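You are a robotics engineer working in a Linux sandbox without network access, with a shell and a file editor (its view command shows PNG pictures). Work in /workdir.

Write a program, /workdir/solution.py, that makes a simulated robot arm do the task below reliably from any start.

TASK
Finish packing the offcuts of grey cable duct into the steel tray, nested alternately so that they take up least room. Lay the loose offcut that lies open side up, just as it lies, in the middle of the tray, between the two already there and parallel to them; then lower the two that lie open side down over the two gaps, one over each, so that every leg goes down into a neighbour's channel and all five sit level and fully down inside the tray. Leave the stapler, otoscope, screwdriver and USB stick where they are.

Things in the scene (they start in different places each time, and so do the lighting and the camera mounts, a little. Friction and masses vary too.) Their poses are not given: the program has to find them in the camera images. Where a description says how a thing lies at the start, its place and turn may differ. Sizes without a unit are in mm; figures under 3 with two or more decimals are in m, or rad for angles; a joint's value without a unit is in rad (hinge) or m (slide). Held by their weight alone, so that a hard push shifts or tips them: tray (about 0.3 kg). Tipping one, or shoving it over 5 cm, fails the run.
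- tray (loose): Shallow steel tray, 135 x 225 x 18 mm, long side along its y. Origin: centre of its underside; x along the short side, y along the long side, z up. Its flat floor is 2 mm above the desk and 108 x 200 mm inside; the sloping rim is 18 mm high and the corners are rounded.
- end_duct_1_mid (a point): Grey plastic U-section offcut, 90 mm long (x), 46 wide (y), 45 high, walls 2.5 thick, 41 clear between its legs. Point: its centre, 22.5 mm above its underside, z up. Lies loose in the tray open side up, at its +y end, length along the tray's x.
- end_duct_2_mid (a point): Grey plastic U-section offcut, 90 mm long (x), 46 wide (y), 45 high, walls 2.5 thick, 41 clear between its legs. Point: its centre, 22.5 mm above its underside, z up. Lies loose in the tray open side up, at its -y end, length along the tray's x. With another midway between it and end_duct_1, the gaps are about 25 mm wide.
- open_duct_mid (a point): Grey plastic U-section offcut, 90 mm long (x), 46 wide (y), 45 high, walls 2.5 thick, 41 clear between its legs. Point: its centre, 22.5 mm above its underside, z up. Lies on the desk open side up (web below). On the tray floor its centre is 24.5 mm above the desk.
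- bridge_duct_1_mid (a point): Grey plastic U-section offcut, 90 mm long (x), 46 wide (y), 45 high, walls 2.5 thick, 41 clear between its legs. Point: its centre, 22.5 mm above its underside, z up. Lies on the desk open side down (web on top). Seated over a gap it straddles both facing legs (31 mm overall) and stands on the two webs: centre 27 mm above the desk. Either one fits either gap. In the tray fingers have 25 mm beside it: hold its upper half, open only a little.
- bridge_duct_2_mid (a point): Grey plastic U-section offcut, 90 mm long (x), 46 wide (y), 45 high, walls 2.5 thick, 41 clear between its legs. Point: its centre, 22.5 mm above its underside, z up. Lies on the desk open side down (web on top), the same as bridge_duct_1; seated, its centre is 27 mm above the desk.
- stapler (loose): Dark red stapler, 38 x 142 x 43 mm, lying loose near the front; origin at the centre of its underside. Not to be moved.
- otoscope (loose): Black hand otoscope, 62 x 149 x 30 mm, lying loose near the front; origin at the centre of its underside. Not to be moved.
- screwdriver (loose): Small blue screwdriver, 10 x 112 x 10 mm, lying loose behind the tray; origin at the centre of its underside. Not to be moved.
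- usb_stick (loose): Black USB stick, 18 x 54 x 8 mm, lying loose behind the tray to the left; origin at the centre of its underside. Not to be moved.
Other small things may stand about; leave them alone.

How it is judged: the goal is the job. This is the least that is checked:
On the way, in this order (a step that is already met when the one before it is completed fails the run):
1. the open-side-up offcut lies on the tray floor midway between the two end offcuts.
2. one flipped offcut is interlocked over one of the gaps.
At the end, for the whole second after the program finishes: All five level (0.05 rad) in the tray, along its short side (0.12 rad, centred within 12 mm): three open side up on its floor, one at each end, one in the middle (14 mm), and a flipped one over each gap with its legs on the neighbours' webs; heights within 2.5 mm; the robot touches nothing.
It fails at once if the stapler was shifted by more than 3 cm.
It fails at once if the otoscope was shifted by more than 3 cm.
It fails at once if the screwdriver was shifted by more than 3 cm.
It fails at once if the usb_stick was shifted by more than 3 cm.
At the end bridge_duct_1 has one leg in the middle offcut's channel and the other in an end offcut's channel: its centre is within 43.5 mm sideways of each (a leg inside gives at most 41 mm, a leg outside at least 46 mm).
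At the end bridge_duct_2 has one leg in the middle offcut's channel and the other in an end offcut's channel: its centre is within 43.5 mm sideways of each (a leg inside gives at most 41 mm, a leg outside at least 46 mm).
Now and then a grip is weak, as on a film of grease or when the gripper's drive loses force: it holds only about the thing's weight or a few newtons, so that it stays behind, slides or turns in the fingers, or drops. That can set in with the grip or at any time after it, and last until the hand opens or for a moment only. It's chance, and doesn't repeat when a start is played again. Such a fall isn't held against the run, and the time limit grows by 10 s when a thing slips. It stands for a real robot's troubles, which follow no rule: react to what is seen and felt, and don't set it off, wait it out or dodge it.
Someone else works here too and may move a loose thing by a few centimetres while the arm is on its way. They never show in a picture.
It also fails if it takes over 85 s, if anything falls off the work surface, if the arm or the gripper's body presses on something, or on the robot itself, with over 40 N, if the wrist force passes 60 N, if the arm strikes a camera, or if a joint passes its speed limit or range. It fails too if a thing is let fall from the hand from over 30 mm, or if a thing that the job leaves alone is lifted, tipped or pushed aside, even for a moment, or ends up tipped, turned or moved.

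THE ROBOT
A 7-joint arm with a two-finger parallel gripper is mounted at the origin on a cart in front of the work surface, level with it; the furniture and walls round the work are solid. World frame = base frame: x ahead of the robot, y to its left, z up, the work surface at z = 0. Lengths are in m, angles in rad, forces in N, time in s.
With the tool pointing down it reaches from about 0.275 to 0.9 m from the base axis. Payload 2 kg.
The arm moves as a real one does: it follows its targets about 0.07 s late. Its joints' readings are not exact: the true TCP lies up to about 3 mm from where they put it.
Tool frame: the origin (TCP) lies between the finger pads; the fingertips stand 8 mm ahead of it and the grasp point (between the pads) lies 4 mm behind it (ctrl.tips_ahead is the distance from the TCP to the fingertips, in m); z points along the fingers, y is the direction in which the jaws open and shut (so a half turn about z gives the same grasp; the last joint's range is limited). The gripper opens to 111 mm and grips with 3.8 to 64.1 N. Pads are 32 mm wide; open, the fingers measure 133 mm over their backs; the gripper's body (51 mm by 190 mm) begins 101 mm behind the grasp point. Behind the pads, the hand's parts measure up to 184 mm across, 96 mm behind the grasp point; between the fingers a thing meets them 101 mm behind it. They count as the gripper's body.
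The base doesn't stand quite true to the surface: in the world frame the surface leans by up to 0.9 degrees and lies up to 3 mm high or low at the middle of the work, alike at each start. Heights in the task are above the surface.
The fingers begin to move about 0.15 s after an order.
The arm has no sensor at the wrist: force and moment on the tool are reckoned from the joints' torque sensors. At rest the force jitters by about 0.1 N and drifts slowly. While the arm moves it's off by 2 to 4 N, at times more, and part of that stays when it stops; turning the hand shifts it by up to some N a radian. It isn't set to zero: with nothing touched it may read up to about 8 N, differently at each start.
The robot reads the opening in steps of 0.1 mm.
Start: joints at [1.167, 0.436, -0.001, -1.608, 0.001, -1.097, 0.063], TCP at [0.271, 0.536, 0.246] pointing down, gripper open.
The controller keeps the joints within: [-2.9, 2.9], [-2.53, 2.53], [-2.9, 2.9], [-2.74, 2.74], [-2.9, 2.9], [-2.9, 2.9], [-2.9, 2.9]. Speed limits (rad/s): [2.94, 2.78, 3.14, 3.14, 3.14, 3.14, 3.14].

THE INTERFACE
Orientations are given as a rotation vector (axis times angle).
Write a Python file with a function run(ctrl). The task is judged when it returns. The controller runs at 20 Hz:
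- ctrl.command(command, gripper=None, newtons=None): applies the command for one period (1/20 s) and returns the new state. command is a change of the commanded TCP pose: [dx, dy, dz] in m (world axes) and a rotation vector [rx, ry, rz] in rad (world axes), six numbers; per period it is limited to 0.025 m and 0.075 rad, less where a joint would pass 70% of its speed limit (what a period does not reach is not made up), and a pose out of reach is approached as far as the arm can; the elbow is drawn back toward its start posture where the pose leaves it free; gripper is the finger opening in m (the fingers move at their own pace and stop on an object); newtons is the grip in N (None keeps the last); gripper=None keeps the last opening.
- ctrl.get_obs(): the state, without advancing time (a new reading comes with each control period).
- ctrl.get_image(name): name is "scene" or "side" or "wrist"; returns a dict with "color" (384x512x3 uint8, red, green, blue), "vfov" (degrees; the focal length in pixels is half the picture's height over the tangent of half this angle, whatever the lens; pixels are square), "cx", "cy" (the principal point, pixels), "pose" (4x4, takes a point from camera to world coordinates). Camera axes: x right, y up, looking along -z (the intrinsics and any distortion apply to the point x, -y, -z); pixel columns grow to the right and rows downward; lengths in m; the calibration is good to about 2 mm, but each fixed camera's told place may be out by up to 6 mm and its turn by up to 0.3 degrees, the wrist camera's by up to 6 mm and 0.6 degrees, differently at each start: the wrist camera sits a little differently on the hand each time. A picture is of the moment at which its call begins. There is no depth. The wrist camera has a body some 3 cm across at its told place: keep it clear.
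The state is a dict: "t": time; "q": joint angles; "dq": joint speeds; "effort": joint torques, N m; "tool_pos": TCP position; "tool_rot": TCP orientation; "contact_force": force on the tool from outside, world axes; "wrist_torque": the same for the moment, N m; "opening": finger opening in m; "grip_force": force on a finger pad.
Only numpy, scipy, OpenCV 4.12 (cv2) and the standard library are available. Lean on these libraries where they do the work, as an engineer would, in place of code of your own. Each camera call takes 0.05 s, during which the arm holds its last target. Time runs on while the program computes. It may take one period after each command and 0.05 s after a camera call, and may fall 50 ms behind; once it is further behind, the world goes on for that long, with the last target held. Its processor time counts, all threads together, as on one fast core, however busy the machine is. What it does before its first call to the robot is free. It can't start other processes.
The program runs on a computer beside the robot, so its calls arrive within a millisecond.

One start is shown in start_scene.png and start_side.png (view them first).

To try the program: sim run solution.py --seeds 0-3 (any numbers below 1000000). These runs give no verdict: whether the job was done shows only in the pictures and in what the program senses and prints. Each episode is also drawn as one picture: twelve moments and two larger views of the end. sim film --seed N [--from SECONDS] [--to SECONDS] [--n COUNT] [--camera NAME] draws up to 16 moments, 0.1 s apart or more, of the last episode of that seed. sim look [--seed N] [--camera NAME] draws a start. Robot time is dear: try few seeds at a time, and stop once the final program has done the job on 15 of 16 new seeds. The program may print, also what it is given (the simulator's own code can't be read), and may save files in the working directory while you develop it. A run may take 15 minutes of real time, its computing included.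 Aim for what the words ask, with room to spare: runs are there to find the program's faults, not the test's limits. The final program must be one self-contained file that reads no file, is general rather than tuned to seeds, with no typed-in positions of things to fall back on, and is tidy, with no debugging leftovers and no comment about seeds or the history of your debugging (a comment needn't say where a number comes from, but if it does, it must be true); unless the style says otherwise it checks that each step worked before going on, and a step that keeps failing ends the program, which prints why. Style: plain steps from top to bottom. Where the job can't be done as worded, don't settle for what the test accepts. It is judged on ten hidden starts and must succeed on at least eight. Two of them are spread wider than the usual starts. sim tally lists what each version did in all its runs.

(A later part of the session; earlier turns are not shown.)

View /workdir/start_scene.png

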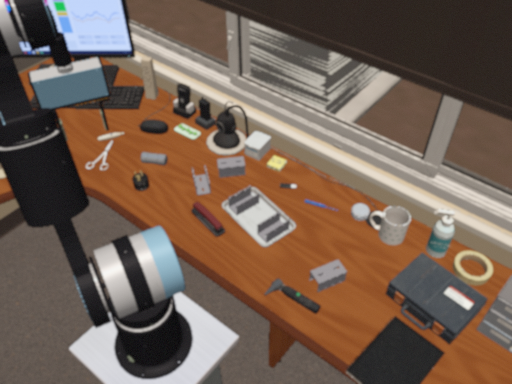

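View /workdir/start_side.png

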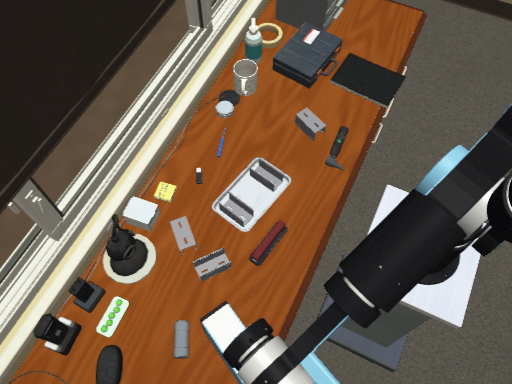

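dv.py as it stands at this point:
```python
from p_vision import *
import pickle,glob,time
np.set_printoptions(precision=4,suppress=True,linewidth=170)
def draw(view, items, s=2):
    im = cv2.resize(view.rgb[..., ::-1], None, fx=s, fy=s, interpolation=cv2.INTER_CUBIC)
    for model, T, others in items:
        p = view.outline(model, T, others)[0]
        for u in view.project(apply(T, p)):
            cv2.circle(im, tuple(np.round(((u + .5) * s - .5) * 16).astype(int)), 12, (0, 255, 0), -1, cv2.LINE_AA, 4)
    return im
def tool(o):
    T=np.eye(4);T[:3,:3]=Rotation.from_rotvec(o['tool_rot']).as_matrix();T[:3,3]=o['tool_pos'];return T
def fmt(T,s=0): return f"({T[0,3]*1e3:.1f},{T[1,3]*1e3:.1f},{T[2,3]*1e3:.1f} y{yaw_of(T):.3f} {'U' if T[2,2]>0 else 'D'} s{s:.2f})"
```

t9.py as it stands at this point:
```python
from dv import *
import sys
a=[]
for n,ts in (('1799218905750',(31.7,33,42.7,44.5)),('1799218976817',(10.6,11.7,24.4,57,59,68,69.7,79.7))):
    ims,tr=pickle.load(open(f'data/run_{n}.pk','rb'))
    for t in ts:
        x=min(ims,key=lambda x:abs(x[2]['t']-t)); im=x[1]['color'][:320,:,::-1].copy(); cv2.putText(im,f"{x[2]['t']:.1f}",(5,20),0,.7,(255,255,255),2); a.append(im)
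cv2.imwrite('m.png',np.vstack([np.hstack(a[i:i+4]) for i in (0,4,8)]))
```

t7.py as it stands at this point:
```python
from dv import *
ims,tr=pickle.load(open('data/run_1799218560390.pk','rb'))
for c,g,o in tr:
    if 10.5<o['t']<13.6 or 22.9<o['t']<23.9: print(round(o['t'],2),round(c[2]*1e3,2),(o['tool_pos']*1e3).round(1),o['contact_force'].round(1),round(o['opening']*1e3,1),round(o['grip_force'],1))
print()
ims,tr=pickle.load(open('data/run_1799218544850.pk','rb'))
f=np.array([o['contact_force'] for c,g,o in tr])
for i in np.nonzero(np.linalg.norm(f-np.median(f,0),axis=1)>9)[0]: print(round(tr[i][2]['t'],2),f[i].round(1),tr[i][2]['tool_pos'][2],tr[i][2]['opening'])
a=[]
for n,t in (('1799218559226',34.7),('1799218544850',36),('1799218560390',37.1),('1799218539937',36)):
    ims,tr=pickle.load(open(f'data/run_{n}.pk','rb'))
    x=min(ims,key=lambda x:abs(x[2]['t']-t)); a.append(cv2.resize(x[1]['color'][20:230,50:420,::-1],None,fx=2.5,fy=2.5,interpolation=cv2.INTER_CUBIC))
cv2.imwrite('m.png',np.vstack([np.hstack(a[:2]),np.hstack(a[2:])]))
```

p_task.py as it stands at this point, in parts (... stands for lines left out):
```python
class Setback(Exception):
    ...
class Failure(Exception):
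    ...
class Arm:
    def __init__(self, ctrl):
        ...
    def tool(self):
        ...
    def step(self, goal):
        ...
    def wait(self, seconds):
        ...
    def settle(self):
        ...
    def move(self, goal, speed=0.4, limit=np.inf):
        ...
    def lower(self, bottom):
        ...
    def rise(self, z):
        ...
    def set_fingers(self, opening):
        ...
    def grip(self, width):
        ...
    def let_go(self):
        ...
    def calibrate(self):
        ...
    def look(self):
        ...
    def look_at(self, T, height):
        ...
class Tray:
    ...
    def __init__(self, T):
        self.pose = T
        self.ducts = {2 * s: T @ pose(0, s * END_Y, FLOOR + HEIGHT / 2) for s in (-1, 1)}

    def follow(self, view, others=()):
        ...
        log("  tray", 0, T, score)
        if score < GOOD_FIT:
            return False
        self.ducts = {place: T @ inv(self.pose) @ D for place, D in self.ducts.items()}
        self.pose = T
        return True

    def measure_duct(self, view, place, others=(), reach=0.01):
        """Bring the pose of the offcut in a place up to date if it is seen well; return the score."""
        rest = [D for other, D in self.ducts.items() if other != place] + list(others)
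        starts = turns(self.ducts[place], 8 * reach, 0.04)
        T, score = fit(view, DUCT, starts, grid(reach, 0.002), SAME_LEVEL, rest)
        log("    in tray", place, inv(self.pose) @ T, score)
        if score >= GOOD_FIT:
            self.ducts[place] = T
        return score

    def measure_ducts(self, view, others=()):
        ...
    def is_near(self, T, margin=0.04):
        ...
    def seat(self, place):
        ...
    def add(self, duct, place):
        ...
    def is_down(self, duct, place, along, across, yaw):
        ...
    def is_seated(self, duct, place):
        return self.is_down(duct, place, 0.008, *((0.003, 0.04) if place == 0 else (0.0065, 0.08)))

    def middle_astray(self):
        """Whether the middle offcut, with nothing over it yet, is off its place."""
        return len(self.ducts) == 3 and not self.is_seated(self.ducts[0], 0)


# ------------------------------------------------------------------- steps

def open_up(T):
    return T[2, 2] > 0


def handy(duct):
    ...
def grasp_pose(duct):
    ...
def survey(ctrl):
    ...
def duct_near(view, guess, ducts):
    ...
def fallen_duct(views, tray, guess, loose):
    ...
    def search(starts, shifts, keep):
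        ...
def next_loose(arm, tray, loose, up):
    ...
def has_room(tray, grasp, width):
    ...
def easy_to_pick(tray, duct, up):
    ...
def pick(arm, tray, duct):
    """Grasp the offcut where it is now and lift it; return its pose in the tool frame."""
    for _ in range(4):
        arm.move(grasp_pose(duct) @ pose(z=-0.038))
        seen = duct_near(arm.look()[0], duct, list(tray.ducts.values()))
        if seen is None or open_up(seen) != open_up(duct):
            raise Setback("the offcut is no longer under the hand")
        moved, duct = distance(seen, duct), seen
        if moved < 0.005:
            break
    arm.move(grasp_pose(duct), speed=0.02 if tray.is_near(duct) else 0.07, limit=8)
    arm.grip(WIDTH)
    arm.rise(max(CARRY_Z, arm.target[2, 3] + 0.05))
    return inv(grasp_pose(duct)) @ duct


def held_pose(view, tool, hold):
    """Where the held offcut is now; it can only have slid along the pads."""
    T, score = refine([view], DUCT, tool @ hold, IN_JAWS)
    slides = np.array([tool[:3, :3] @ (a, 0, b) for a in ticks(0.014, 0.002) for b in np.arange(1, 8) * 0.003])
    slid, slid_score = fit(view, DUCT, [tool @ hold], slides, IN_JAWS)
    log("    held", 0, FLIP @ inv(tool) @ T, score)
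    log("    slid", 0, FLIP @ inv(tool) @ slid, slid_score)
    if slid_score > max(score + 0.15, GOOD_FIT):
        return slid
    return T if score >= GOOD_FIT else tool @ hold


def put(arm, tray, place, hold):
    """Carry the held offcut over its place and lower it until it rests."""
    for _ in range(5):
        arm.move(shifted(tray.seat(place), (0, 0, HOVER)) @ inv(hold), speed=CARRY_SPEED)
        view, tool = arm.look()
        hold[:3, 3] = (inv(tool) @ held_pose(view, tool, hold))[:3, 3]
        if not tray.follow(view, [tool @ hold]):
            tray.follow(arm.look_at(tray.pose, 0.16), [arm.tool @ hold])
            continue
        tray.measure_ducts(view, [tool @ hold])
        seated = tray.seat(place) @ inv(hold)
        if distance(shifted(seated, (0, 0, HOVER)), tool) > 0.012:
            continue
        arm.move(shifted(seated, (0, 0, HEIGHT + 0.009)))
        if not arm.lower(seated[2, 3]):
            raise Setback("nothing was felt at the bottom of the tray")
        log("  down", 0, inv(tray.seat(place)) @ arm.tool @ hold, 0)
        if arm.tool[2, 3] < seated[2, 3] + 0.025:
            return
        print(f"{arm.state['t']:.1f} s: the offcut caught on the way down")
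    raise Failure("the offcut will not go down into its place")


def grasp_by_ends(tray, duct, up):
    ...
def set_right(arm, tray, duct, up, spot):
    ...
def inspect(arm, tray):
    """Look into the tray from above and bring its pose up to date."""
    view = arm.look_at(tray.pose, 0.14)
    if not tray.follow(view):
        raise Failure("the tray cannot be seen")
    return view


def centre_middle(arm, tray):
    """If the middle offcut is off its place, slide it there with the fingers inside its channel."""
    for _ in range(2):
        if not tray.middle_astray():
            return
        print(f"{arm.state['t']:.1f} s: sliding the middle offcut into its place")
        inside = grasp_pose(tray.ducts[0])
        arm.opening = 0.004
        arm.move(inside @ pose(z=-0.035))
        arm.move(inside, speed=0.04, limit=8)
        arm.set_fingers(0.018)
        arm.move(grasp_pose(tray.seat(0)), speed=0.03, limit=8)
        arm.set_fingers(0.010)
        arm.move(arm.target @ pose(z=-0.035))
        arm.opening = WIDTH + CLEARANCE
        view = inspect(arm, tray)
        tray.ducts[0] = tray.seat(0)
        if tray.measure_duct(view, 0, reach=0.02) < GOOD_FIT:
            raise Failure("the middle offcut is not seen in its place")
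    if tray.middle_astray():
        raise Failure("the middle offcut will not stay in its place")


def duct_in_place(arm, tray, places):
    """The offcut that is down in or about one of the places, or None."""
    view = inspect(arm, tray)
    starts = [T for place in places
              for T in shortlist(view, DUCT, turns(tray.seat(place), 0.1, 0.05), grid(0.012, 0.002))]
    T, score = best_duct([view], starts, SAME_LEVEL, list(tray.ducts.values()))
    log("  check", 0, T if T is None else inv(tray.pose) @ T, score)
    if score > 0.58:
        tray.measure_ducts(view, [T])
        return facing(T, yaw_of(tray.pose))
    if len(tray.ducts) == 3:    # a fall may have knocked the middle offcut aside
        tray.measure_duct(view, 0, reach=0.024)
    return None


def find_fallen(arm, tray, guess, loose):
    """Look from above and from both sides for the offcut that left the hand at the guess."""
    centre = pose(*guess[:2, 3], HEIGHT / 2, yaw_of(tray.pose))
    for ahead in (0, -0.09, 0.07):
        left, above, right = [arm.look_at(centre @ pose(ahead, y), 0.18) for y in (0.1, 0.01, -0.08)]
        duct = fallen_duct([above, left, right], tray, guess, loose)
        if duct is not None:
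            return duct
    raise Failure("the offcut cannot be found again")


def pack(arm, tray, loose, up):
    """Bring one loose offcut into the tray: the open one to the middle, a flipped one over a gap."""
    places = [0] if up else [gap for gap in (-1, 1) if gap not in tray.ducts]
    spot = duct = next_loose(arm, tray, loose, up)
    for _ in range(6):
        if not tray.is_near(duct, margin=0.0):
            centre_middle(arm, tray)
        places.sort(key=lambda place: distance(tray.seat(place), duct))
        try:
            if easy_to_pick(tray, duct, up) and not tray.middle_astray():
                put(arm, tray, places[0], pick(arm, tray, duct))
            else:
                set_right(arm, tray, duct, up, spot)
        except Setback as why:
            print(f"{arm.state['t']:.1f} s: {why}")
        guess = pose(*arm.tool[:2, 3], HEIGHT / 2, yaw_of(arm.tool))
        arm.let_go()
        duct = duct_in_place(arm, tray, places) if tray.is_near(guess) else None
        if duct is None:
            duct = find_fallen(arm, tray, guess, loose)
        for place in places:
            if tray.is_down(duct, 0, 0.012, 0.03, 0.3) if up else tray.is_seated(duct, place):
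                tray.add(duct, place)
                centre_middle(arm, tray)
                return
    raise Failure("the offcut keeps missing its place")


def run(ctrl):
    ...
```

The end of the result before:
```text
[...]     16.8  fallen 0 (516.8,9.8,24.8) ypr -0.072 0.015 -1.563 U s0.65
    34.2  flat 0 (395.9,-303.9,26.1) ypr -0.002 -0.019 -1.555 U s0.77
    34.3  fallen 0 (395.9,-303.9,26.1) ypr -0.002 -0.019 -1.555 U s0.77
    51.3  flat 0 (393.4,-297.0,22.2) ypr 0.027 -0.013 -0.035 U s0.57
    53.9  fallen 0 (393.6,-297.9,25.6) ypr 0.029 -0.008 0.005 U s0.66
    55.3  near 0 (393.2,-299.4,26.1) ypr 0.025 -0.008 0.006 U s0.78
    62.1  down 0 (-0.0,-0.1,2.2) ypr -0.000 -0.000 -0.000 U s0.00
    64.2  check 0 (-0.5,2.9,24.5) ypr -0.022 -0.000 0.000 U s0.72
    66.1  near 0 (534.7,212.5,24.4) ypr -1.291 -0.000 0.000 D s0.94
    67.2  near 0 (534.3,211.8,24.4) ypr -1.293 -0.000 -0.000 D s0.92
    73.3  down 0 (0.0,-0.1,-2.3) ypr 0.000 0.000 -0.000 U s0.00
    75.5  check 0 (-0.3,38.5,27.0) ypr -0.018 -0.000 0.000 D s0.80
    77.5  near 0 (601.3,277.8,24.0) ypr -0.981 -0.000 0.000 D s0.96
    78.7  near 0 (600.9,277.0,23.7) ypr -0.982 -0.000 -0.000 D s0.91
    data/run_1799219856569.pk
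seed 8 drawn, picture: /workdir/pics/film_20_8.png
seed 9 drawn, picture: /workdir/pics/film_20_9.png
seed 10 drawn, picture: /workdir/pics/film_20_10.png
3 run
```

```bash
cd /workdir; sed -n '/^seed 9: /,/^seed 10: /p' out.txt | sed -n 8,42p; sed -n '/^seed 10: /,$p' out.txt | grep -A14 "55.3  near"; cat > t9.py <<'E'
from dv import *
import sys
ims,tr=pickle.load(open(sys.argv[1],'rb')); a=[]
for x in ims:
    if float(sys.argv[2])<x[2]['t']<float(sys.argv[3]): im=x[1]['color'][:330,:,::-1].copy(); cv2.putText(im,f"{x[2]['t']:.1f}",(5,20),0,.7,(255,255,255),2); a.append(im)
n=min(len(a),12); a+=[a[0]*0]*3
cv2.imwrite('m.png',np.vstack([np.hstack(a[i:i+3]) for i in range(0,n,3)]))
E
python3 t9.py data/run_1799219760734.pk 7 24
```

View /workdir/m.png

```text
    10.3  tray 0 (564.5,14.2,0.9) ypr 0.135 -0.000 -0.000 U s0.99
    10.3  check 0 (3.5,-5.1,24.5) ypr 0.050 -0.000 0.000 U s0.33
    15.0  flat 0 (518.9,180.6,21.0) ypr -0.797 0.009 -0.003 U s0.73
    15.2  fallen 0 (518.9,180.6,21.0) ypr -0.797 0.009 -0.003 U s0.73
    16.8  near 0 (520.1,179.8,22.9) ypr -0.800 0.009 -0.001 U s0.79
    20.4    held 0 (0.7,0.0,-6.5) ypr -0.001 -0.000 0.000 U s0.87
    20.4    slid 0 (0.4,0.2,-9.3) ypr 0.001 -0.000 -0.000 U s0.74
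    20.5  tray 0 (564.1,13.2,0.6) ypr 0.134 -0.000 -0.000 U s0.99
    20.5    in tray -2 (-3.0,-72.1,24.5) ypr -0.018 -0.000 -0.000 U s0.85
    20.5    in tray 2 (-1.6,68.8,24.5) ypr 0.130 -0.000 0.000 U s0.23
    21.1  down 0 (1.1,-0.7,45.2) ypr 0.000 -0.002 -0.001 U s0.00
    21.1 s: the offcut caught on the way down
    21.8    held 0 (0.1,0.6,-6.4) ypr -0.001 0.000 0.000 U s0.75
    21.8    slid 0 (-1.5,1.1,-12.3) ypr 0.001 -0.000 -0.000 U s0.72
    21.8  tray 0 (564.1,13.2,0.6) ypr 0.134 -0.001 -0.000 U s0.99
    21.8    in tray -2 (-3.1,-72.0,24.5) ypr -0.020 -0.000 -0.000 U s0.83
    21.8    in tray 2 (-0.5,71.9,24.5) ypr 0.044 -0.000 0.000 U s0.27
    22.5  down 0 (0.8,-1.4,43.2) ypr -0.000 -0.002 -0.002 U s0.00
    22.5 s: the offcut caught on the way down
    23.2    held 0 (-0.0,1.8,-6.1) ypr -0.001 -0.000 0.001 U s0.64
    23.2    slid 0 (-1.6,0.9,-12.4) ypr -0.001 0.000 0.000 U s0.57
    23.2  tray 0 (564.1,13.2,0.6) ypr 0.134 -0.001 -0.000 U s0.99
    23.3    in tray -2 (-3.0,-72.0,24.6) ypr -0.020 -0.000 -0.000 U s0.82
    23.3    in tray 2 (-0.4,72.0,24.5) ypr 0.042 -0.000 0.000 U s0.28
    24.0  down 0 (0.7,-1.6,41.1) ypr -0.001 -0.001 -0.002 U s0.00
    24.0 s: the offcut caught on the way down
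    24.7    held 0 (-0.3,3.3,-5.8) ypr 0.001 -0.000 0.000 U s0.63
    24.7    slid 0 (-0.7,3.3,-8.7) ypr 0.000 0.000 0.000 U s0.53
    24.7  tray 0 (564.1,13.2,0.6) ypr 0.134 -0.001 -0.000 U s0.99
    24.8    in tray -2 (-3.1,-72.0,24.6) ypr -0.021 -0.000 -0.000 U s0.83
    24.8    in tray 2 (-0.4,72.1,24.5) ypr 0.038 -0.000 0.000 U s0.27
    25.5  down 0 (0.3,-0.9,40.2) ypr -0.001 -0.000 -0.001 U s0.00
    25.5 s: the offcut caught on the way down
    26.3    held 0 (-0.5,3.5,-6.0) ypr 0.000 -0.000 0.000 U s0.51
    26.3    slid 0 (-0.8,3.7,-8.9) ypr 0.003 0.000 0.000 U s0.53
    55.3  near 0 (393.2,-299.4,26.1) ypr 0.025 -0.008 0.006 U s0.78
    59.8    held 0 (0.5,-0.2,-7.0) ypr -0.001 -0.000 0.000 U s0.82
    59.8    slid 0 (0.2,0.4,-9.9) ypr -0.001 0.000 0.000 U s0.83
    59.8  tray 0 (521.4,-15.8,0.5) ypr -0.142 -0.000 0.000 U s0.98
    59.9    in tray -2 (0.1,-69.1,24.5) ypr -0.005 0.000 -0.000 U s0.83
    59.9    in tray 2 (0.4,73.1,24.5) ypr -0.038 -0.000 0.000 U s0.85
    62.1  down 0 (-0.0,-0.1,2.2) ypr -0.000 -0.000 -0.000 U s0.00
    64.1  tray 0 (521.7,-15.1,0.9) ypr -0.143 -0.001 0.000 U s0.99
    64.2  check 0 (-0.5,2.9,24.5) ypr -0.022 -0.000 0.000 U s0.72
    64.2    in tray -2 (-0.3,-69.3,24.5) ypr -0.002 -0.000 0.000 U s0.86
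    64.2    in tray 2 (0.1,73.2,24.4) ypr -0.035 -0.000 0.000 U s0.85
    66.1  near 0 (534.7,212.5,24.4) ypr -1.291 -0.000 0.000 D s0.94
    67.2  near 0 (534.3,211.8,24.4) ypr -1.293 -0.000 -0.000 D s0.92
    71.0    held 0 (0.1,-0.2,-7.0) ypr 0.000 0.000 -0.000 D s0.63
    71.0    slid 0 (-0.3,-0.0,-9.9) ypr -0.000 0.000 -0.000 D s0.61
```

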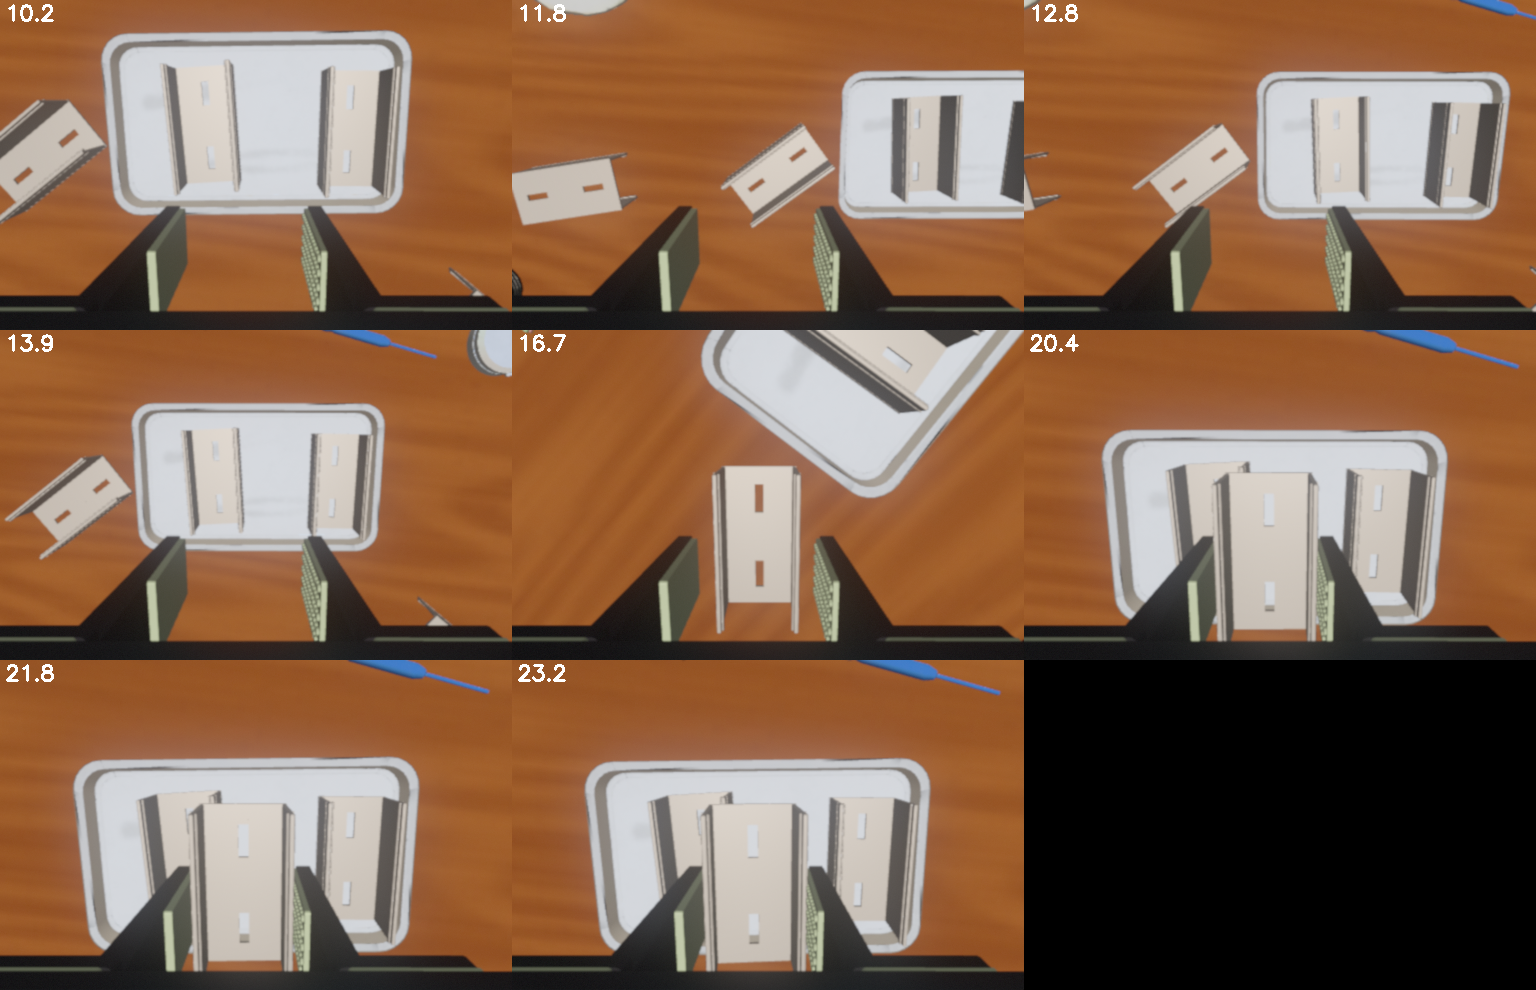

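```bash
cd /workdir; sed -n '/^seed 8: /,/^seed 9: /p' out.txt | sed -n 14,42p; python3 - <<'E'
from dv import *
for f,rs in (('data/run_1799219784423.pk',((19.0,19.9),(22.9,24.1))),('data/run_1799218560390.pk',((18.9,19.8),))):
  ims,tr=pickle.load(open(f,'rb'))
  for a,b in rs:
    print()
    for c,g,o in tr:
      if a<o['t']<b: print(round(o['t'],2),(o['tool_pos']*1e3).round(1),round(o['opening']*1e3,1),round(o['grip_force'],1),o['contact_force'].round(1))
E
```

```text
    15.7    in tray 0 (-3.9,-2.2,24.5) ypr 0.008 -0.000 0.000 U s0.89
    17.2  near 0 (499.7,222.5,24.7) ypr 0.296 -0.000 0.000 D s0.93
    18.2  near 0 (500.1,221.9,24.4) ypr 0.296 -0.000 0.000 D s0.91
    21.7    held 0 (0.2,-0.2,-7.0) ypr -0.000 0.000 0.000 D s0.60
    21.7    slid 0 (-0.2,-0.3,-10.1) ypr -0.001 0.000 -0.000 D s0.64
    21.7  tray 0 (494.5,17.7,0.5) ypr 0.138 -0.000 -0.001 U s0.97
    21.8    in tray -2 (-1.9,-76.3,24.4) ypr 0.018 -0.000 -0.000 U s0.84
    21.8    in tray 2 (3.4,71.8,24.5) ypr 0.005 -0.000 0.000 U s0.84
    21.8    in tray 0 (-3.3,-2.5,24.5) ypr 0.012 -0.000 0.000 U s0.86
    23.7  down 0 (0.3,-0.1,-5.4) ypr -0.000 0.001 -0.000 U s0.00
    25.7  tray 0 (494.3,18.3,0.8) ypr 0.139 -0.000 -0.001 U s0.99
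    25.7  check 0 (-0.1,35.0,27.0) ypr 0.010 -0.000 0.000 D s0.79
    25.8    in tray -2 (-2.3,-76.6,24.4) ypr 0.018 -0.000 -0.000 U s0.86
    25.8    in tray 2 (2.9,72.2,24.4) ypr -0.002 -0.000 0.000 U s0.85
    25.8    in tray 0 (-3.9,-2.4,24.5) ypr 0.011 -0.000 0.000 U s0.90
    28.0  near 0 (433.3,-236.4,26.1) ypr -1.274 0.000 0.000 D s0.94
    29.0  near 0 (432.8,-237.0,26.3) ypr -1.275 -0.000 -0.000 D s0.91
    33.3    held 0 (0.2,-0.4,-7.1) ypr -0.001 0.000 -0.000 D s0.65
    33.3    slid 0 (-0.3,-0.3,-9.9) ypr -0.001 0.000 -0.000 D s0.65
    33.4  tray 0 (493.7,17.4,0.5) ypr 0.138 -0.001 -0.001 U s0.98
    33.4    in tray -2 (-1.6,-76.7,24.4) ypr 0.030 -0.000 -0.000 U s0.83
    33.4    in tray 2 (3.1,71.8,24.4) ypr -0.006 -0.000 0.000 U s0.86
    33.4    in tray 0 (-3.1,-1.7,24.5) ypr 0.010 -0.000 0.000 U s0.31
    33.4    in tray 1 (0.2,34.9,27.0) ypr 0.012 0.000 0.000 D s0.83
    35.6  down 0 (0.1,-0.1,-2.3) ypr 0.000 0.000 0.000 U s0.00
    37.7  tray 0 (494.2,18.3,0.8) ypr 0.139 -0.001 -0.001 U s0.99
    37.7  check 0 (-0.1,-38.6,27.0) ypr 0.021 -0.000 -0.000 D s0.70
    37.7    in tray -2 (-2.3,-76.5,24.4) ypr 0.017 -0.000 -0.000 U s0.87
    37.7    in tray 2 (3.0,72.2,24.4) ypr -0.003 -0.000 0.000 U s0.86

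19.02 [499.7 222.   37.2] 58.0 0.0 [-2.6  3.8  2.8]
19.07 [499.7 221.9  35.1] 58.0 0.0 [-2.9  4.1  2.9]
19.12 [499.8 221.8  33.4] 58.0 0.0 [-2.9  3.8  2.9]
19.18 [499.9 221.7  32.3] 58.0 0.0 [-3.1  3.8  3. ]
19.23 [500.  221.8  31.8] 58.0 0.0 [-2.9  4.   3. ]
19.27 [500.1 221.9  31.6] 58.0 0.0 [-3.  4.  3.]
19.32 [500.1 222.   31.6] 58.0 0.0 [-3.1  4.   3.1]
19.38 [500.1 222.   31.6] 58.0 0.0 [-3.   4.   3.2]
19.43 [500.  222.   31.6] 58.0 0.0 [-3.2  4.   3.2]
19.48 [500.  222.1  31.6] 51.7 0.0 [-3.1  4.2  3.3]
19.52 [500.  222.   31.6] 46.0 15.0 [-2.9  4.3  3.3]
19.57 [500.  221.8  31.6] 46.0 15.0 [-3.   4.1  2.2]
19.62 [500.1 221.6  31.6] 46.0 15.0 [-3.1  4.4  2.4]
19.68 [500.1 221.4  31.7] 46.0 15.0 [-3.2  4.4  2.3]
19.73 [499.8 221.2  32.1] 46.0 15.0 [-2.9  4.5  1.7]
19.77 [499.  220.9  33.8] 46.0 15.0 [-3.   4.2  0.7]
19.82 [498.3 220.7  37.6] 46.0 15.0 [-3.3  4.  -0.1]
19.88 [498.2 220.8  43.9] 46.0 15.0 [-3.8  4.1 -0. ]

22.93 [489.6  52.3  55.6] 46.0 15.0 [-3.   4.3  3.6]
22.98 [489.6  52.3  53.4] 46.0 15.0 [-3.2  4.3  3.8]
23.03 [489.6  52.3  51.1] 46.0 15.0 [-3.4  4.7  3.3]
23.08 [489.6  52.3  48.9] 46.0 15.0 [-3.4  5.   3.5]
23.13 [489.5  52.3  46.9] 46.0 15.0 [-2.8  5.3  3.3]
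23.18 [489.3  52.2  45.3] 46.0 15.0 [-2.8  5.2  3.2]
23.23 [489.3  52.2  44.1] 46.0 15.0 [-2.4  5.1  3.3]
23.28 [489.4  52.2  43.3] 46.0 15.0 [-2.4  5.   3.3]
23.33 [489.5  52.2  42.7] 46.0 15.0 [-2.7  5.2  2.9]
23.38 [489.6  52.3  42.3] 46.0 15.0 [-2.7  5.3  2.9]
23.43 [489.7  52.3  41.9] 46.0 15.0 [-2.9  5.1  3. ]
23.48 [489.8  52.3  41.5] 46.0 15.0 [-2.7  4.9  3.1]
23.53 [489.8  52.4  41.1] 46.0 15.0 [-2.9  4.8  2.8]
23.58 [489.8  52.4  40.6] 46.0 15.0 [-2.9  4.8  3. ]
23.63 [489.8  52.4  40.1] 46.0 15.0 [-3.2  5.5 10.9]
23.68 [489.8  52.4  40. ] 46.0 15.0 [-5.8  7.3 27. ]
23.73 [489.9  52.4  40. ] 46.0 15.0 [-3.   5.5  9.2]
23.78 [489.9  52.4  40. ] 46.0 15.0 [-2.8  5.1  6. ]
23.83 [489.8  52.4  40. ] 46.0 15.0 [-2.9  5.1  5.8]
23.88 [489.8  52.4  40. ] 51.9 0.0 [-2.9  4.9  3.7]
23.93 [489.8  52.4  40. ] 55.9 0.0 [-3.   4.8  3.7]
23.98 [489.7  52.4  40. ] 57.2 0.0 [-3.   4.7  3.6]
24.03 [489.6  52.4  40. ] 57.7 0.0 [-3.   4.8  3.6]
24.08 [489.5  52.3  40. ] 58.0 0.0 [-3.   4.7  3.6]

18.91 [ 360.9 -262.3   45.1] 58.0 0.0 [ 2.5 -1.1  0.6]
18.96 [ 360.8 -262.3   42.1] 58.0 0.0 [ 2.5 -1.2  0.2]
19.01 [ 360.8 -262.3   39.5] 58.0 0.0 [ 1.9 -1.4 -0.1]
19.06 [ 360.8 -262.3   37.4] 58.0 0.0 [ 2.2 -1.6  0.3]
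19.11 [ 360.8 -262.4   35.8] 58.0 0.0 [ 2.1 -1.2  0.2]
19.16 [ 360.9 -262.4   34.7] 58.0 0.0 [ 1.9 -1.5 -0. ]
19.21 [ 361.  -262.5   34.2] 58.0 0.0 [ 2.  -1.5  0.3]
19.26 [ 361.1 -262.5   34. ] 58.0 0.0 [ 1.7 -1.5  0.6]
19.31 [ 361.1 -262.6   34. ] 58.0 0.0 [ 1.8 -1.6  0.6]
19.36 [ 361.1 -262.5   34. ] 58.0 0.0 [ 1.6 -1.7  0.8]
19.41 [ 361.2 -262.5   34. ] 58.0 0.0 [ 1.7 -1.6  0.8]
19.46 [ 361.2 -262.5   34. ] 51.7 0.0 [ 1.7 -1.6  0.8]
19.51 [ 361.2 -262.5   34. ] 45.9 20.0 [ 1.8 -1.8  1.3]
19.56 [ 361.2 -262.5   34. ] 45.9 20.0 [ 1.8 -1.6  1.3]
19.61 [ 361.2 -262.5   34. ] 45.9 20.0 [ 1.6 -1.7  1.3]
19.66 [ 361.2 -262.5   34.1] 45.9 20.0 [ 1.6 -1.6 -0.4]
19.71 [ 361.  -262.2   34.6] 45.9 20.0 [ 2.1 -1.8 -1. ]
19.76 [ 360.1 -261.3   36.6] 45.9 20.0 [ 2.2 -1.6 -1.9]
```

```bash
cd /workdir; python3 - <<'E'
s=open('/workdir/p_task.py').read()
def rep(a,b):
    global s
    assert a in s, a
    s=s.replace(a,b)
a=s.index('    def measure_duct('); b=s.index('# ------------------------------------------------------------------- steps')
s=s[:a]+'''    def measure(self, view, others=(), shoved=False):
        """Bring the offcuts' poses up to date and return the worst score.

        If they may have been shoved, uncovered ones that are not seen well are sought further off.
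        """
        scores = []
        for place, D in self.ducts.items():
            rest = [S for other, S in self.ducts.items() if other != place] + list(others)
            T, score = fit(view, DUCT, turns(D, 0.08, 0.04), grid(0.01, 0.002), SAME_LEVEL, rest)
            if shoved and score < 0.7 and self.is_uncovered(place):
                starts = shortlist(view, DUCT, turns(D, 0.3, 0.05), grid(0.042, 0.003), rest)
                far, far_score = best_duct([view], starts, SAME_LEVEL, rest)
                if far_score > max(score, 0.45) and all(distance(far, S) > 0.04 for S in rest):
                    T, score = far, max(far_score, GOOD_FIT)
            log("    in tray", place, inv(self.pose) @ T, score)
            if score >= GOOD_FIT:
                self.ducts[place] = T
            scores.append(score)
        return min(scores)

    def is_near(self, T, margin=0.04):
        x, y = np.abs((inv(self.pose) @ T)[:2, 3])
        return x < 0.068 + margin and y < 0.113 + margin

    def seat(self, place):
        """Where the offcut for a place belongs: at an end, or midway between its neighbours."""
        if abs(place) == 2:
            return self.pose @ pose(0, END_Y * place / 2, FLOOR + HEIGHT / 2)
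        step = 2 if place == 0 else 1
        sides = [inv(self.pose) @ self.ducts[side] for side in (place - step, place + step)]
        y, yaw = np.mean([(S[1, 3] - S[0, 3] * np.tan(yaw_of(S)), yaw_of(S)) for S in sides], axis=0)
        if place == 0:
            return self.pose @ pose(0, y, FLOOR + HEIGHT / 2, yaw)
        return self.pose @ pose(0, y, FLOOR + WALL + HEIGHT / 2, yaw) @ FLIP

    def add(self, duct, place):
        """Note the offcut as packed, level at the height of its place."""
        seat = self.seat(place)
        off = inv(seat) @ facing(duct, yaw_of(self.pose))
        self.ducts[place] = seat @ pose(*off[:2, 3], yaw=yaw_of(off))

    def is_down(self, duct, place, along, across, yaw):
        """Whether the offcut is level at the height of the place, and within these limits of it."""
        off = inv(self.seat(place)) @ facing(duct, yaw_of(self.pose))
        return (np.all(np.abs(off[:3, 3]) < (along, across, 0.008))
                and abs(yaw_of(off)) < yaw and off[2, 2] > np.cos(0.1))

    def is_seated(self, duct, place):
        return self.is_down(duct, place, 0.009, *((0.003, 0.05) if place == 0 else (0.0065, 0.08)))

    def is_uncovered(self, place):
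        """Whether the place is on the floor, with no flipped offcut hooked over it."""
        return place % 2 == 0 and place - 1 not in self.ducts and place + 1 not in self.ducts

    def astray(self):
        """The places, ends first, whose offcuts are uncovered and not where they belong."""
        return [place for place, D in self.ducts.items()
                if self.is_uncovered(place) and not self.is_seated(D, place)]


'''+s[b:]
rep("self.ducts = {2 * s: T @ pose(0, s * END_Y, FLOOR + HEIGHT / 2) for s in (-1, 1)}","self.ducts = {end: self.seat(end) for end in (-2, 2)}")
a=s.index('def centre_middle'); b=s.index('def find_fallen')
s=s[:a]+'''def tidy_floor(arm, tray):
    """Slide any open offcut that is off its place back there, with the fingers inside its channel."""
    for _ in range(4):
        if not tray.astray():
            return
        place = tray.astray()[0]
        print(f"{arm.state['t']:.1f} s: sliding an offcut into its place")
        inside = grasp_pose(tray.ducts[place])
        arm.opening = 0.004
        arm.move(inside @ pose(z=-0.035))
        arm.move(inside, speed=0.04, limit=8)
        arm.set_fingers(0.018)
        arm.move(grasp_pose(tray.seat(place)), speed=0.04, limit=8)
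        arm.set_fingers(0.010)
        arm.move(arm.target @ pose(z=-0.035))
        arm.opening = WIDTH + CLEARANCE
        tray.ducts[place] = tray.seat(place)
        tray.measure(inspect(arm, tray), shoved=True)
    if tray.astray():
        raise Failure("the open offcuts will not stay in their places")


def duct_in_place(arm, tray, places):
    """The offcut that is down in or about one of the places, or None."""
    view = inspect(arm, tray)
    starts = [T for place in places
              for T in shortlist(view, DUCT, turns(tray.seat(place), 0.1, 0.05), grid(0.012, 0.002))]
    T, score = best_duct([view], starts, SAME_LEVEL, list(tray.ducts.values()))
    log("  check", 0, T if T is None else inv(tray.pose) @ T, score)
    if score < 0.58:
        tray.measure(view, shoved=True)
        return None
    tray.measure(view, [T], shoved=open_up(T))
    return facing(T, yaw_of(tray.pose))


'''+s[b:]
s=s.replace("centre_middle(arm","tidy_floor(arm").replace("tray.middle_astray()","tray.astray()").replace("tray.measure_ducts(","tray.measure(")
rep('''    arm.grip(WIDTH)
    arm.rise(max(CARRY_Z, arm.target[2, 3] + 0.05))
    return inv(grasp_pose(duct)) @ duct
''','''    arm.grip(WIDTH)
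    arm.rise(max(CARRY_Z, arm.target[2, 3] + 0.05))
    hold = inv(grasp_pose(duct)) @ duct
    view, tool = arm.look()
    slid = distance(held_pose(view, tool, hold), tool @ hold)
    log("  lifted", 0, FLIP @ inv(tool) @ refine([view], DUCT, tool @ hold, IN_JAWS * (1, 1, 20, 1, 1, 1))[0], 0)
    if slid > 0.008 or arm.state["grip_force"] < GRIP / 2:
        arm.lower(grasp_pose(duct)[2, 3] + slid)
        raise Setback("the grip is weak, so the offcut is put down again")
    return hold
''')
rep('''    for _ in range(5):
        arm.move(shifted(tray.seat(place), (0, 0, HOVER)) @ inv(hold), speed=CARRY_SPEED)
        view, tool = arm.look()
        hold[:3, 3] = (inv(tool) @ held_pose(view, tool, hold))[:3, 3]
''','''    hold = first_hold.copy()
    for _ in range(5):
        arm.move(shifted(tray.seat(place), (0, 0, HOVER)) @ inv(hold), speed=CARRY_SPEED)
        view, tool = arm.look()
        hold[:3, 3] = (inv(tool) @ held_pose(view, tool, first_hold))[:3, 3]
''')
rep("def put(arm, tray, place, hold):","def put(arm, tray, place, first_hold):")
open('/workdir/p_task.py','w').write(s)
E
(cat p_vision.py p_task.py p_dev.py; echo "WHICH=(0,); RANGE=(.149,.15)"; cat p_sab.py) > devs.py; cat p_vision.py p_task.py p_dev.py > dev.py;  sim run devs.py --seeds 9 > out.txt; grep -v "^    [0-9.]*    \|  tray" out.txt; sim run dev.py --seeds 12-15 > out2.txt; grep -v "in tray\|  tray" out2.txt
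```

```text
seed 9: ran (58.8 s, 3.3 s of it while the program computed)
  peaks (forces smoothed over 0.04 s; joint_speed as a share of its limit): {'wrist_N': 18.43, 'joint_speed': 0.59}; upsets: ['open_duct was moved 22 mm at 3.0 s']
  printed:
    4.2  near 0 (593.3,220.6,24.8) ypr 1.690 -0.000 0.003 U s0.76
    5.2  near 0 (593.4,220.4,23.7) ypr 1.690 -0.000 0.004 U s0.80
    7.6  lifted 0 (0.0,-0.1,-6.3) ypr -0.001 -0.000 0.000 U s0.00
    DROP 8.5 0.15
    8.9 s: the offcut slipped out of the fingers
    11.1  check 0 (-14.3,18.2,24.5) ypr -0.032 0.000 0.000 U s0.10
    15.7  flat 0 (577.9,184.4,22.8) ypr 1.514 -0.016 -0.040 U s0.64
    15.9  fallen 0 (578.0,184.5,22.9) ypr 1.518 -0.014 -0.030 U s0.66
    14.7 s: sliding an offcut into its place
    23.7  near 0 (578.0,183.3,24.3) ypr 1.517 -0.014 -0.034 U s0.63
    26.0  lifted 0 (-0.2,0.8,-8.3) ypr -0.004 0.000 0.000 U s0.00
    30.3  down 0 (0.1,-0.0,4.1) ypr 0.000 -0.000 -0.000 U s0.00
    32.4  check 0 (-0.0,0.4,24.6) ypr -0.016 -0.000 0.000 U s0.83
    35.0  near 0 (483.6,362.8,23.7) ypr 1.857 -0.000 0.000 D s0.97
    36.2  near 0 (484.1,362.8,23.3) ypr 1.857 -0.000 -0.000 D s0.93
    38.5  lifted 0 (-0.2,0.0,-8.8) ypr -0.000 -0.000 -0.000 D s0.00
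    43.4  down 0 (0.1,0.0,-2.8) ypr -0.000 0.000 -0.000 U s0.00
    45.5  check 0 (0.2,36.8,27.0) ypr -0.017 0.000 0.000 D s0.85
    47.2  near 0 (421.1,-189.8,25.7) ypr 1.007 -0.000 -0.000 D s0.96
    48.2  near 0 (421.4,-190.2,25.9) ypr 1.007 -0.000 0.000 D s0.93
    50.6  lifted 0 (-0.2,0.1,-8.0) ypr 0.000 0.000 0.000 D s0.00
    54.7  down 0 (0.1,0.1,-2.6) ypr 0.000 0.000 -0.000 U s0.00
    56.8  check 0 (0.1,-36.3,27.0) ypr -0.004 -0.000 -0.000 D s0.79
    all five offcuts are nested in the tray
    data/run_1799220074580.pk
seed 9 drawn, picture: /workdir/pics/film_21_9.png
1 run
seed 12: ran (39.7 s, 1.85 s of it while the program computed)
  peaks (forces smoothed over 0.04 s; joint_speed as a share of its limit): {'wrist_N': 25.38, 'joint_speed': 0.46}
  printed:
    3.5  near 0 (522.0,229.2,24.3) ypr 1.644 0.000 0.003 U s0.82
    4.6  near 0 (522.6,229.2,23.6) ypr 1.644 -0.000 0.005 U s0.79
    6.9    held 0 (-0.2,0.1,-7.1) ypr -0.001 -0.000 0.000 U s0.89
    6.9    slid 0 (-0.4,0.3,-9.4) ypr -0.001 -0.000 0.000 U s0.84
    6.9  lifted 0 (-0.2,0.2,-7.4) ypr -0.000 -0.000 0.000 U s0.00
    9.7    held 0 (-0.0,0.0,-7.1) ypr -0.001 0.000 0.000 U s0.87
    9.7    slid 0 (-0.3,0.2,-9.5) ypr -0.000 -0.000 -0.000 U s0.84
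    12.0  down 0 (0.1,-0.1,1.8) ypr -0.000 -0.000 -0.000 U s0.00
    14.1  check 0 (-0.2,0.8,24.5) ypr -0.008 -0.000 0.000 U s0.78
    16.0  near 0 (495.1,395.5,23.9) ypr 0.613 -0.000 0.000 D s0.95
    17.0  near 0 (495.8,394.8,23.5) ypr 0.612 -0.000 -0.000 D s0.92
    19.4    held 0 (0.3,-0.1,-7.2) ypr -0.000 0.000 -0.000 D s0.88
    19.4    slid 0 (0.0,-0.0,-9.8) ypr 0.000 -0.000 -0.000 D s0.87
    19.4  lifted 0 (0.2,-0.0,-8.0) ypr -0.000 0.000 -0.000 D s0.00
    21.9    held 0 (0.3,-0.2,-7.0) ypr 0.000 0.000 0.000 D s0.57
    21.9    slid 0 (0.0,-0.2,-10.0) ypr -0.000 0.000 -0.000 D s0.57
    24.1  down 0 (0.1,-0.1,-2.7) ypr 0.000 0.000 -0.000 U s0.00
    26.2  check 0 (-0.3,36.4,27.0) ypr -0.005 -0.000 0.000 D s0.81
    28.0  near 0 (505.5,-186.4,26.1) ypr 0.393 -0.000 0.000 D s0.94
    29.1  near 0 (505.7,-187.1,26.4) ypr 0.393 -0.000 0.000 D s0.92
    31.5    held 0 (-0.2,-0.0,-7.2) ypr -0.000 0.000 -0.000 D s0.89
    31.5    slid 0 (-0.5,0.0,-9.8) ypr 0.000 -0.000 -0.000 D s0.87
    31.5  lifted 0 (-0.3,0.0,-8.1) ypr 0.000 0.000 -0.000 D s0.00
    33.2    held 0 (-0.2,-0.2,-7.0) ypr -0.000 0.000 0.000 D s0.65
    33.2    slid 0 (-0.5,-0.1,-10.0) ypr -0.000 0.000 -0.000 D s0.64
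    35.5  down 0 (0.1,-0.1,-2.4) ypr 0.000 0.000 0.000 U s0.00
    37.7  check 0 (-0.2,-34.1,27.0) ypr 0.011 0.000 0.000 D s0.73
    all five offcuts are nested in the tray
    data/run_1799220164168.pk
seed 13: ran (39.81 s, 2.01 s of it while the program computed)
  peaks (forces smoothed over 0.04 s; joint_speed as a share of its limit): {'wrist_N': 20.29, 'joint_speed': 0.31}; upsets: ['open_duct was moved 32 mm at 2.2 s']
  printed:
    3.5  near 0 (525.7,235.3,24.2) ypr 1.398 0.000 0.003 U s0.77
    4.5  near 0 (525.9,235.1,23.6) ypr 1.397 -0.000 0.003 U s0.82
    6.9    held 0 (-0.0,-0.1,-6.9) ypr 0.000 -0.000 0.000 U s0.91
    6.9    slid 0 (-0.4,0.1,-9.3) ypr 0.002 -0.000 -0.000 U s0.84
    6.9  lifted 0 (0.0,-0.1,-6.5) ypr -0.000 -0.000 0.000 U s0.00
    9.2    held 0 (0.3,-0.1,-6.8) ypr -0.000 -0.000 0.000 U s0.87
    9.2    slid 0 (0.1,-0.1,-9.3) ypr 0.001 -0.000 -0.000 U s0.81
    11.6  down 0 (0.0,-0.1,2.1) ypr -0.000 -0.000 -0.000 U s0.00
    13.7  check 0 (-0.5,1.5,24.5) ypr -0.004 -0.000 0.000 U s0.83
    15.6  near 0 (501.9,373.6,23.8) ypr 0.355 -0.000 0.000 D s0.96
    16.8  near 0 (502.4,372.9,23.4) ypr 0.354 -0.000 0.000 D s0.91
    19.1    held 0 (0.1,-0.1,-7.2) ypr 0.000 0.000 -0.000 D s0.89
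    19.1    slid 0 (-0.3,-0.0,-9.7) ypr -0.000 -0.000 -0.000 D s0.88
    19.1  lifted 0 (-0.0,-0.1,-8.3) ypr 0.001 -0.000 0.000 D s0.00
    21.4    held 0 (-0.2,-0.2,-7.0) ypr -0.001 0.000 -0.000 D s0.68
    21.4    slid 0 (-0.6,-0.1,-10.0) ypr -0.001 -0.000 -0.000 D s0.68
    23.7  down 0 (0.1,-0.1,-2.2) ypr 0.000 0.000 -0.000 U s0.00
    25.9  check 0 (0.0,37.3,27.0) ypr -0.007 -0.000 0.000 D s0.85
    27.7  near 0 (499.6,-279.0,26.3) ypr -0.582 -0.000 0.000 D s0.95
    28.7  near 0 (499.2,-279.7,26.7) ypr -0.582 -0.000 0.000 D s0.92
    31.1    held 0 (-0.0,-0.1,-7.0) ypr 0.000 0.000 -0.000 D s0.90
    31.1    slid 0 (-0.4,0.0,-9.8) ypr -0.000 -0.000 -0.000 D s0.84
    31.1  lifted 0 (-0.0,-0.1,-7.2) ypr 0.000 0.000 -0.000 D s0.00
    33.4    held 0 (0.1,-0.2,-7.0) ypr 0.000 0.000 -0.000 D s0.65
    33.4    slid 0 (-0.4,-0.1,-9.9) ypr -0.000 0.000 -0.000 D s0.65
    35.8  down 0 (0.1,-0.0,-1.9) ypr -0.000 0.000 -0.000 U s0.00
    37.8  check 0 (-0.4,-35.1,27.0) ypr 0.002 0.000 -0.000 D s0.72
    all five offcuts are nested in the tray
    data/run_1799220162508.pk
seed 14: ran (39.63 s, 1.72 s of it while the program computed)
  peaks (forces smoothed over 0.04 s; joint_speed as a share of its limit): {'wrist_N': 14.65, 'joint_speed': 0.56}
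  printed:
    3.1  near 0 (340.1,250.1,23.4) ypr 0.958 0.000 0.003 U s0.82
    4.2  near 0 (340.8,249.7,23.0) ypr 0.956 -0.000 0.003 U s0.82
    6.5    held 0 (0.0,0.0,-6.9) ypr -0.000 -0.000 0.000 U s0.90
    6.5    slid 0 (-0.4,0.1,-9.5) ypr -0.000 0.000 0.000 U s0.85
    6.5  lifted 0 (0.0,0.0,-6.7) ypr -0.001 0.000 0.000 U s0.00
    9.3    held 0 (0.3,-0.1,-7.0) ypr -0.001 0.000 0.000 U s0.87
    9.3    slid 0 (-0.1,0.0,-9.4) ypr 0.000 -0.000 -0.000 U s0.82
    11.5  down 0 (0.1,-0.1,2.3) ypr 0.000 -0.000 -0.000 U s0.00
    13.6  check 0 (-0.2,0.7,24.5) ypr -0.004 -0.000 -0.000 U s0.81
    15.5  near 0 (499.1,378.7,23.4) ypr 1.143 -0.000 0.000 D s0.97
    16.5  near 0 (499.9,378.4,23.3) ypr 1.143 -0.000 0.000 D s0.91
    18.9    held 0 (0.3,-0.0,-7.2) ypr -0.000 0.000 -0.000 D s0.88
    18.9    slid 0 (-0.1,0.0,-9.8) ypr -0.000 -0.000 -0.000 D s0.90
    18.9  lifted 0 (0.1,0.0,-8.6) ypr -0.000 0.000 -0.000 D s0.00
    21.5    held 0 (0.0,-0.2,-7.1) ypr -0.000 0.000 0.000 D s0.61
    21.5    slid 0 (-0.3,-0.1,-10.0) ypr -0.001 0.000 -0.000 D s0.64
    23.7  down 0 (0.2,0.1,-2.9) ypr -0.000 0.001 -0.000 U s0.00
    25.8  check 0 (0.2,36.7,27.0) ypr 0.004 -0.000 0.000 D s0.85
    27.8  near 0 (416.8,-121.9,25.6) ypr 1.382 -0.000 0.000 D s0.97
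    28.9  near 0 (417.4,-122.0,25.6) ypr 1.382 -0.000 0.000 D s0.91
    31.3    held 0 (-0.1,-0.0,-7.2) ypr -0.000 0.000 -0.000 D s0.88
    31.3    slid 0 (-0.5,0.0,-9.8) ypr -0.000 -0.000 -0.000 D s0.89
    31.3  lifted 0 (-0.4,0.0,-8.7) ypr -0.000 -0.000 -0.000 D s0.00
    33.3    held 0 (-0.2,-0.2,-7.1) ypr -0.000 -0.000 0.000 D s0.62
    33.3    slid 0 (-0.8,-0.2,-10.0) ypr -0.001 -0.000 -0.000 D s0.65
    35.5  down 0 (0.2,0.1,-2.9) ypr -0.000 0.000 -0.000 U s0.00
    37.6  check 0 (-0.1,-35.7,27.0) ypr -0.017 -0.000 -0.000 D s0.74
    all five offcuts are nested in the tray
    data/run_1799220165777.pk
seed 15: ran (40.57 s, 2.02 s of it while the program computed)
  peaks (forces smoothed over 0.04 s; joint_speed as a share of its limit): {'wrist_N': 17.23, 'joint_speed': 0.38}
  printed:
    5.2  near 0 (506.5,-162.1,25.5) ypr -0.171 0.000 0.004 U s0.80
    6.2  near 0 (506.5,-163.0,25.2) ypr -0.173 0.000 0.006 U s0.78
    8.6    held 0 (0.1,0.3,-7.5) ypr -0.002 0.000 0.000 U s0.83
    8.6    slid 0 (-0.2,0.6,-9.8) ypr -0.001 0.000 0.000 U s0.85
    8.6  lifted 0 (-0.1,0.5,-9.1) ypr -0.002 -0.000 0.000 U s0.00
    11.0    held 0 (0.6,-0.2,-6.7) ypr -0.001 0.000 0.000 U s0.81
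    11.0    slid 0 (0.3,0.6,-10.0) ypr 0.001 0.000 0.000 U s0.84
    14.0 s: nothing was felt at the bottom of the tray
    16.1  check 0 (-1.1,1.4,24.5) ypr 0.005 -0.000 0.000 U s0.70
    17.6  near 0 (516.1,314.3,23.6) ypr -0.222 -0.000 0.000 D s0.97
    18.7  near 0 (516.4,313.3,23.4) ypr -0.222 -0.000 -0.000 D s0.93
    21.0    held 0 (0.2,-0.1,-7.1) ypr -0.001 0.000 -0.000 D s0.90
    21.0    slid 0 (-0.2,0.1,-9.8) ypr -0.001 -0.000 -0.000 D s0.88
    21.0  lifted 0 (0.1,-0.0,-8.0) ypr -0.001 0.000 -0.000 D s0.00
    22.3    held 0 (-0.2,-0.1,-7.1) ypr -0.001 0.000 -0.000 D s0.64
    22.3    slid 0 (-0.5,0.1,-10.0) ypr -0.001 0.000 -0.000 D s0.65
    24.5  down 0 (0.1,-0.2,-2.2) ypr 0.000 0.000 0.000 U s0.00
    26.7  check 0 (-0.2,36.8,27.0) ypr -0.004 -0.000 0.000 D s0.82
    28.7  near 0 (645.3,170.2,24.4) ypr -1.401 -0.000 0.000 D s0.96
    29.7  near 0 (644.9,169.4,24.2) ypr -1.401 -0.000 0.000 D s0.92
    32.1    held 0 (0.4,-0.1,-7.0) ypr -0.000 0.000 -0.000 D s0.91
    32.1    slid 0 (0.0,0.1,-9.8) ypr -0.000 -0.000 -0.000 D s0.84
    32.1  lifted 0 (0.4,-0.1,-7.0) ypr -0.000 0.000 -0.000 D s0.00
    34.1    held 0 (-0.2,-0.1,-7.0) ypr -0.001 0.000 -0.000 D s0.76
    34.1    slid 0 (0.0,0.2,-9.9) ypr 0.001 -0.000 -0.000 D s0.70
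    36.4  down 0 (0.1,-0.1,-1.2) ypr 0.000 0.000 -0.000 U s0.00
    38.5  check 0 (0.0,-34.8,27.0) ypr 0.007 0.000 0.000 D s0.76
    all five offcuts are nested in the tray
    data/run_1799220179044.pk
seed 12 drawn, picture: /workdir/pics/film_25_12.png
seed 13 drawn, picture: /workdir/pics/film_25_13.png
seed 14 drawn, picture: /workdir/pics/film_25_14.png
seed 15 drawn, picture: /workdir/pics/film_25_15.png
4 run
```

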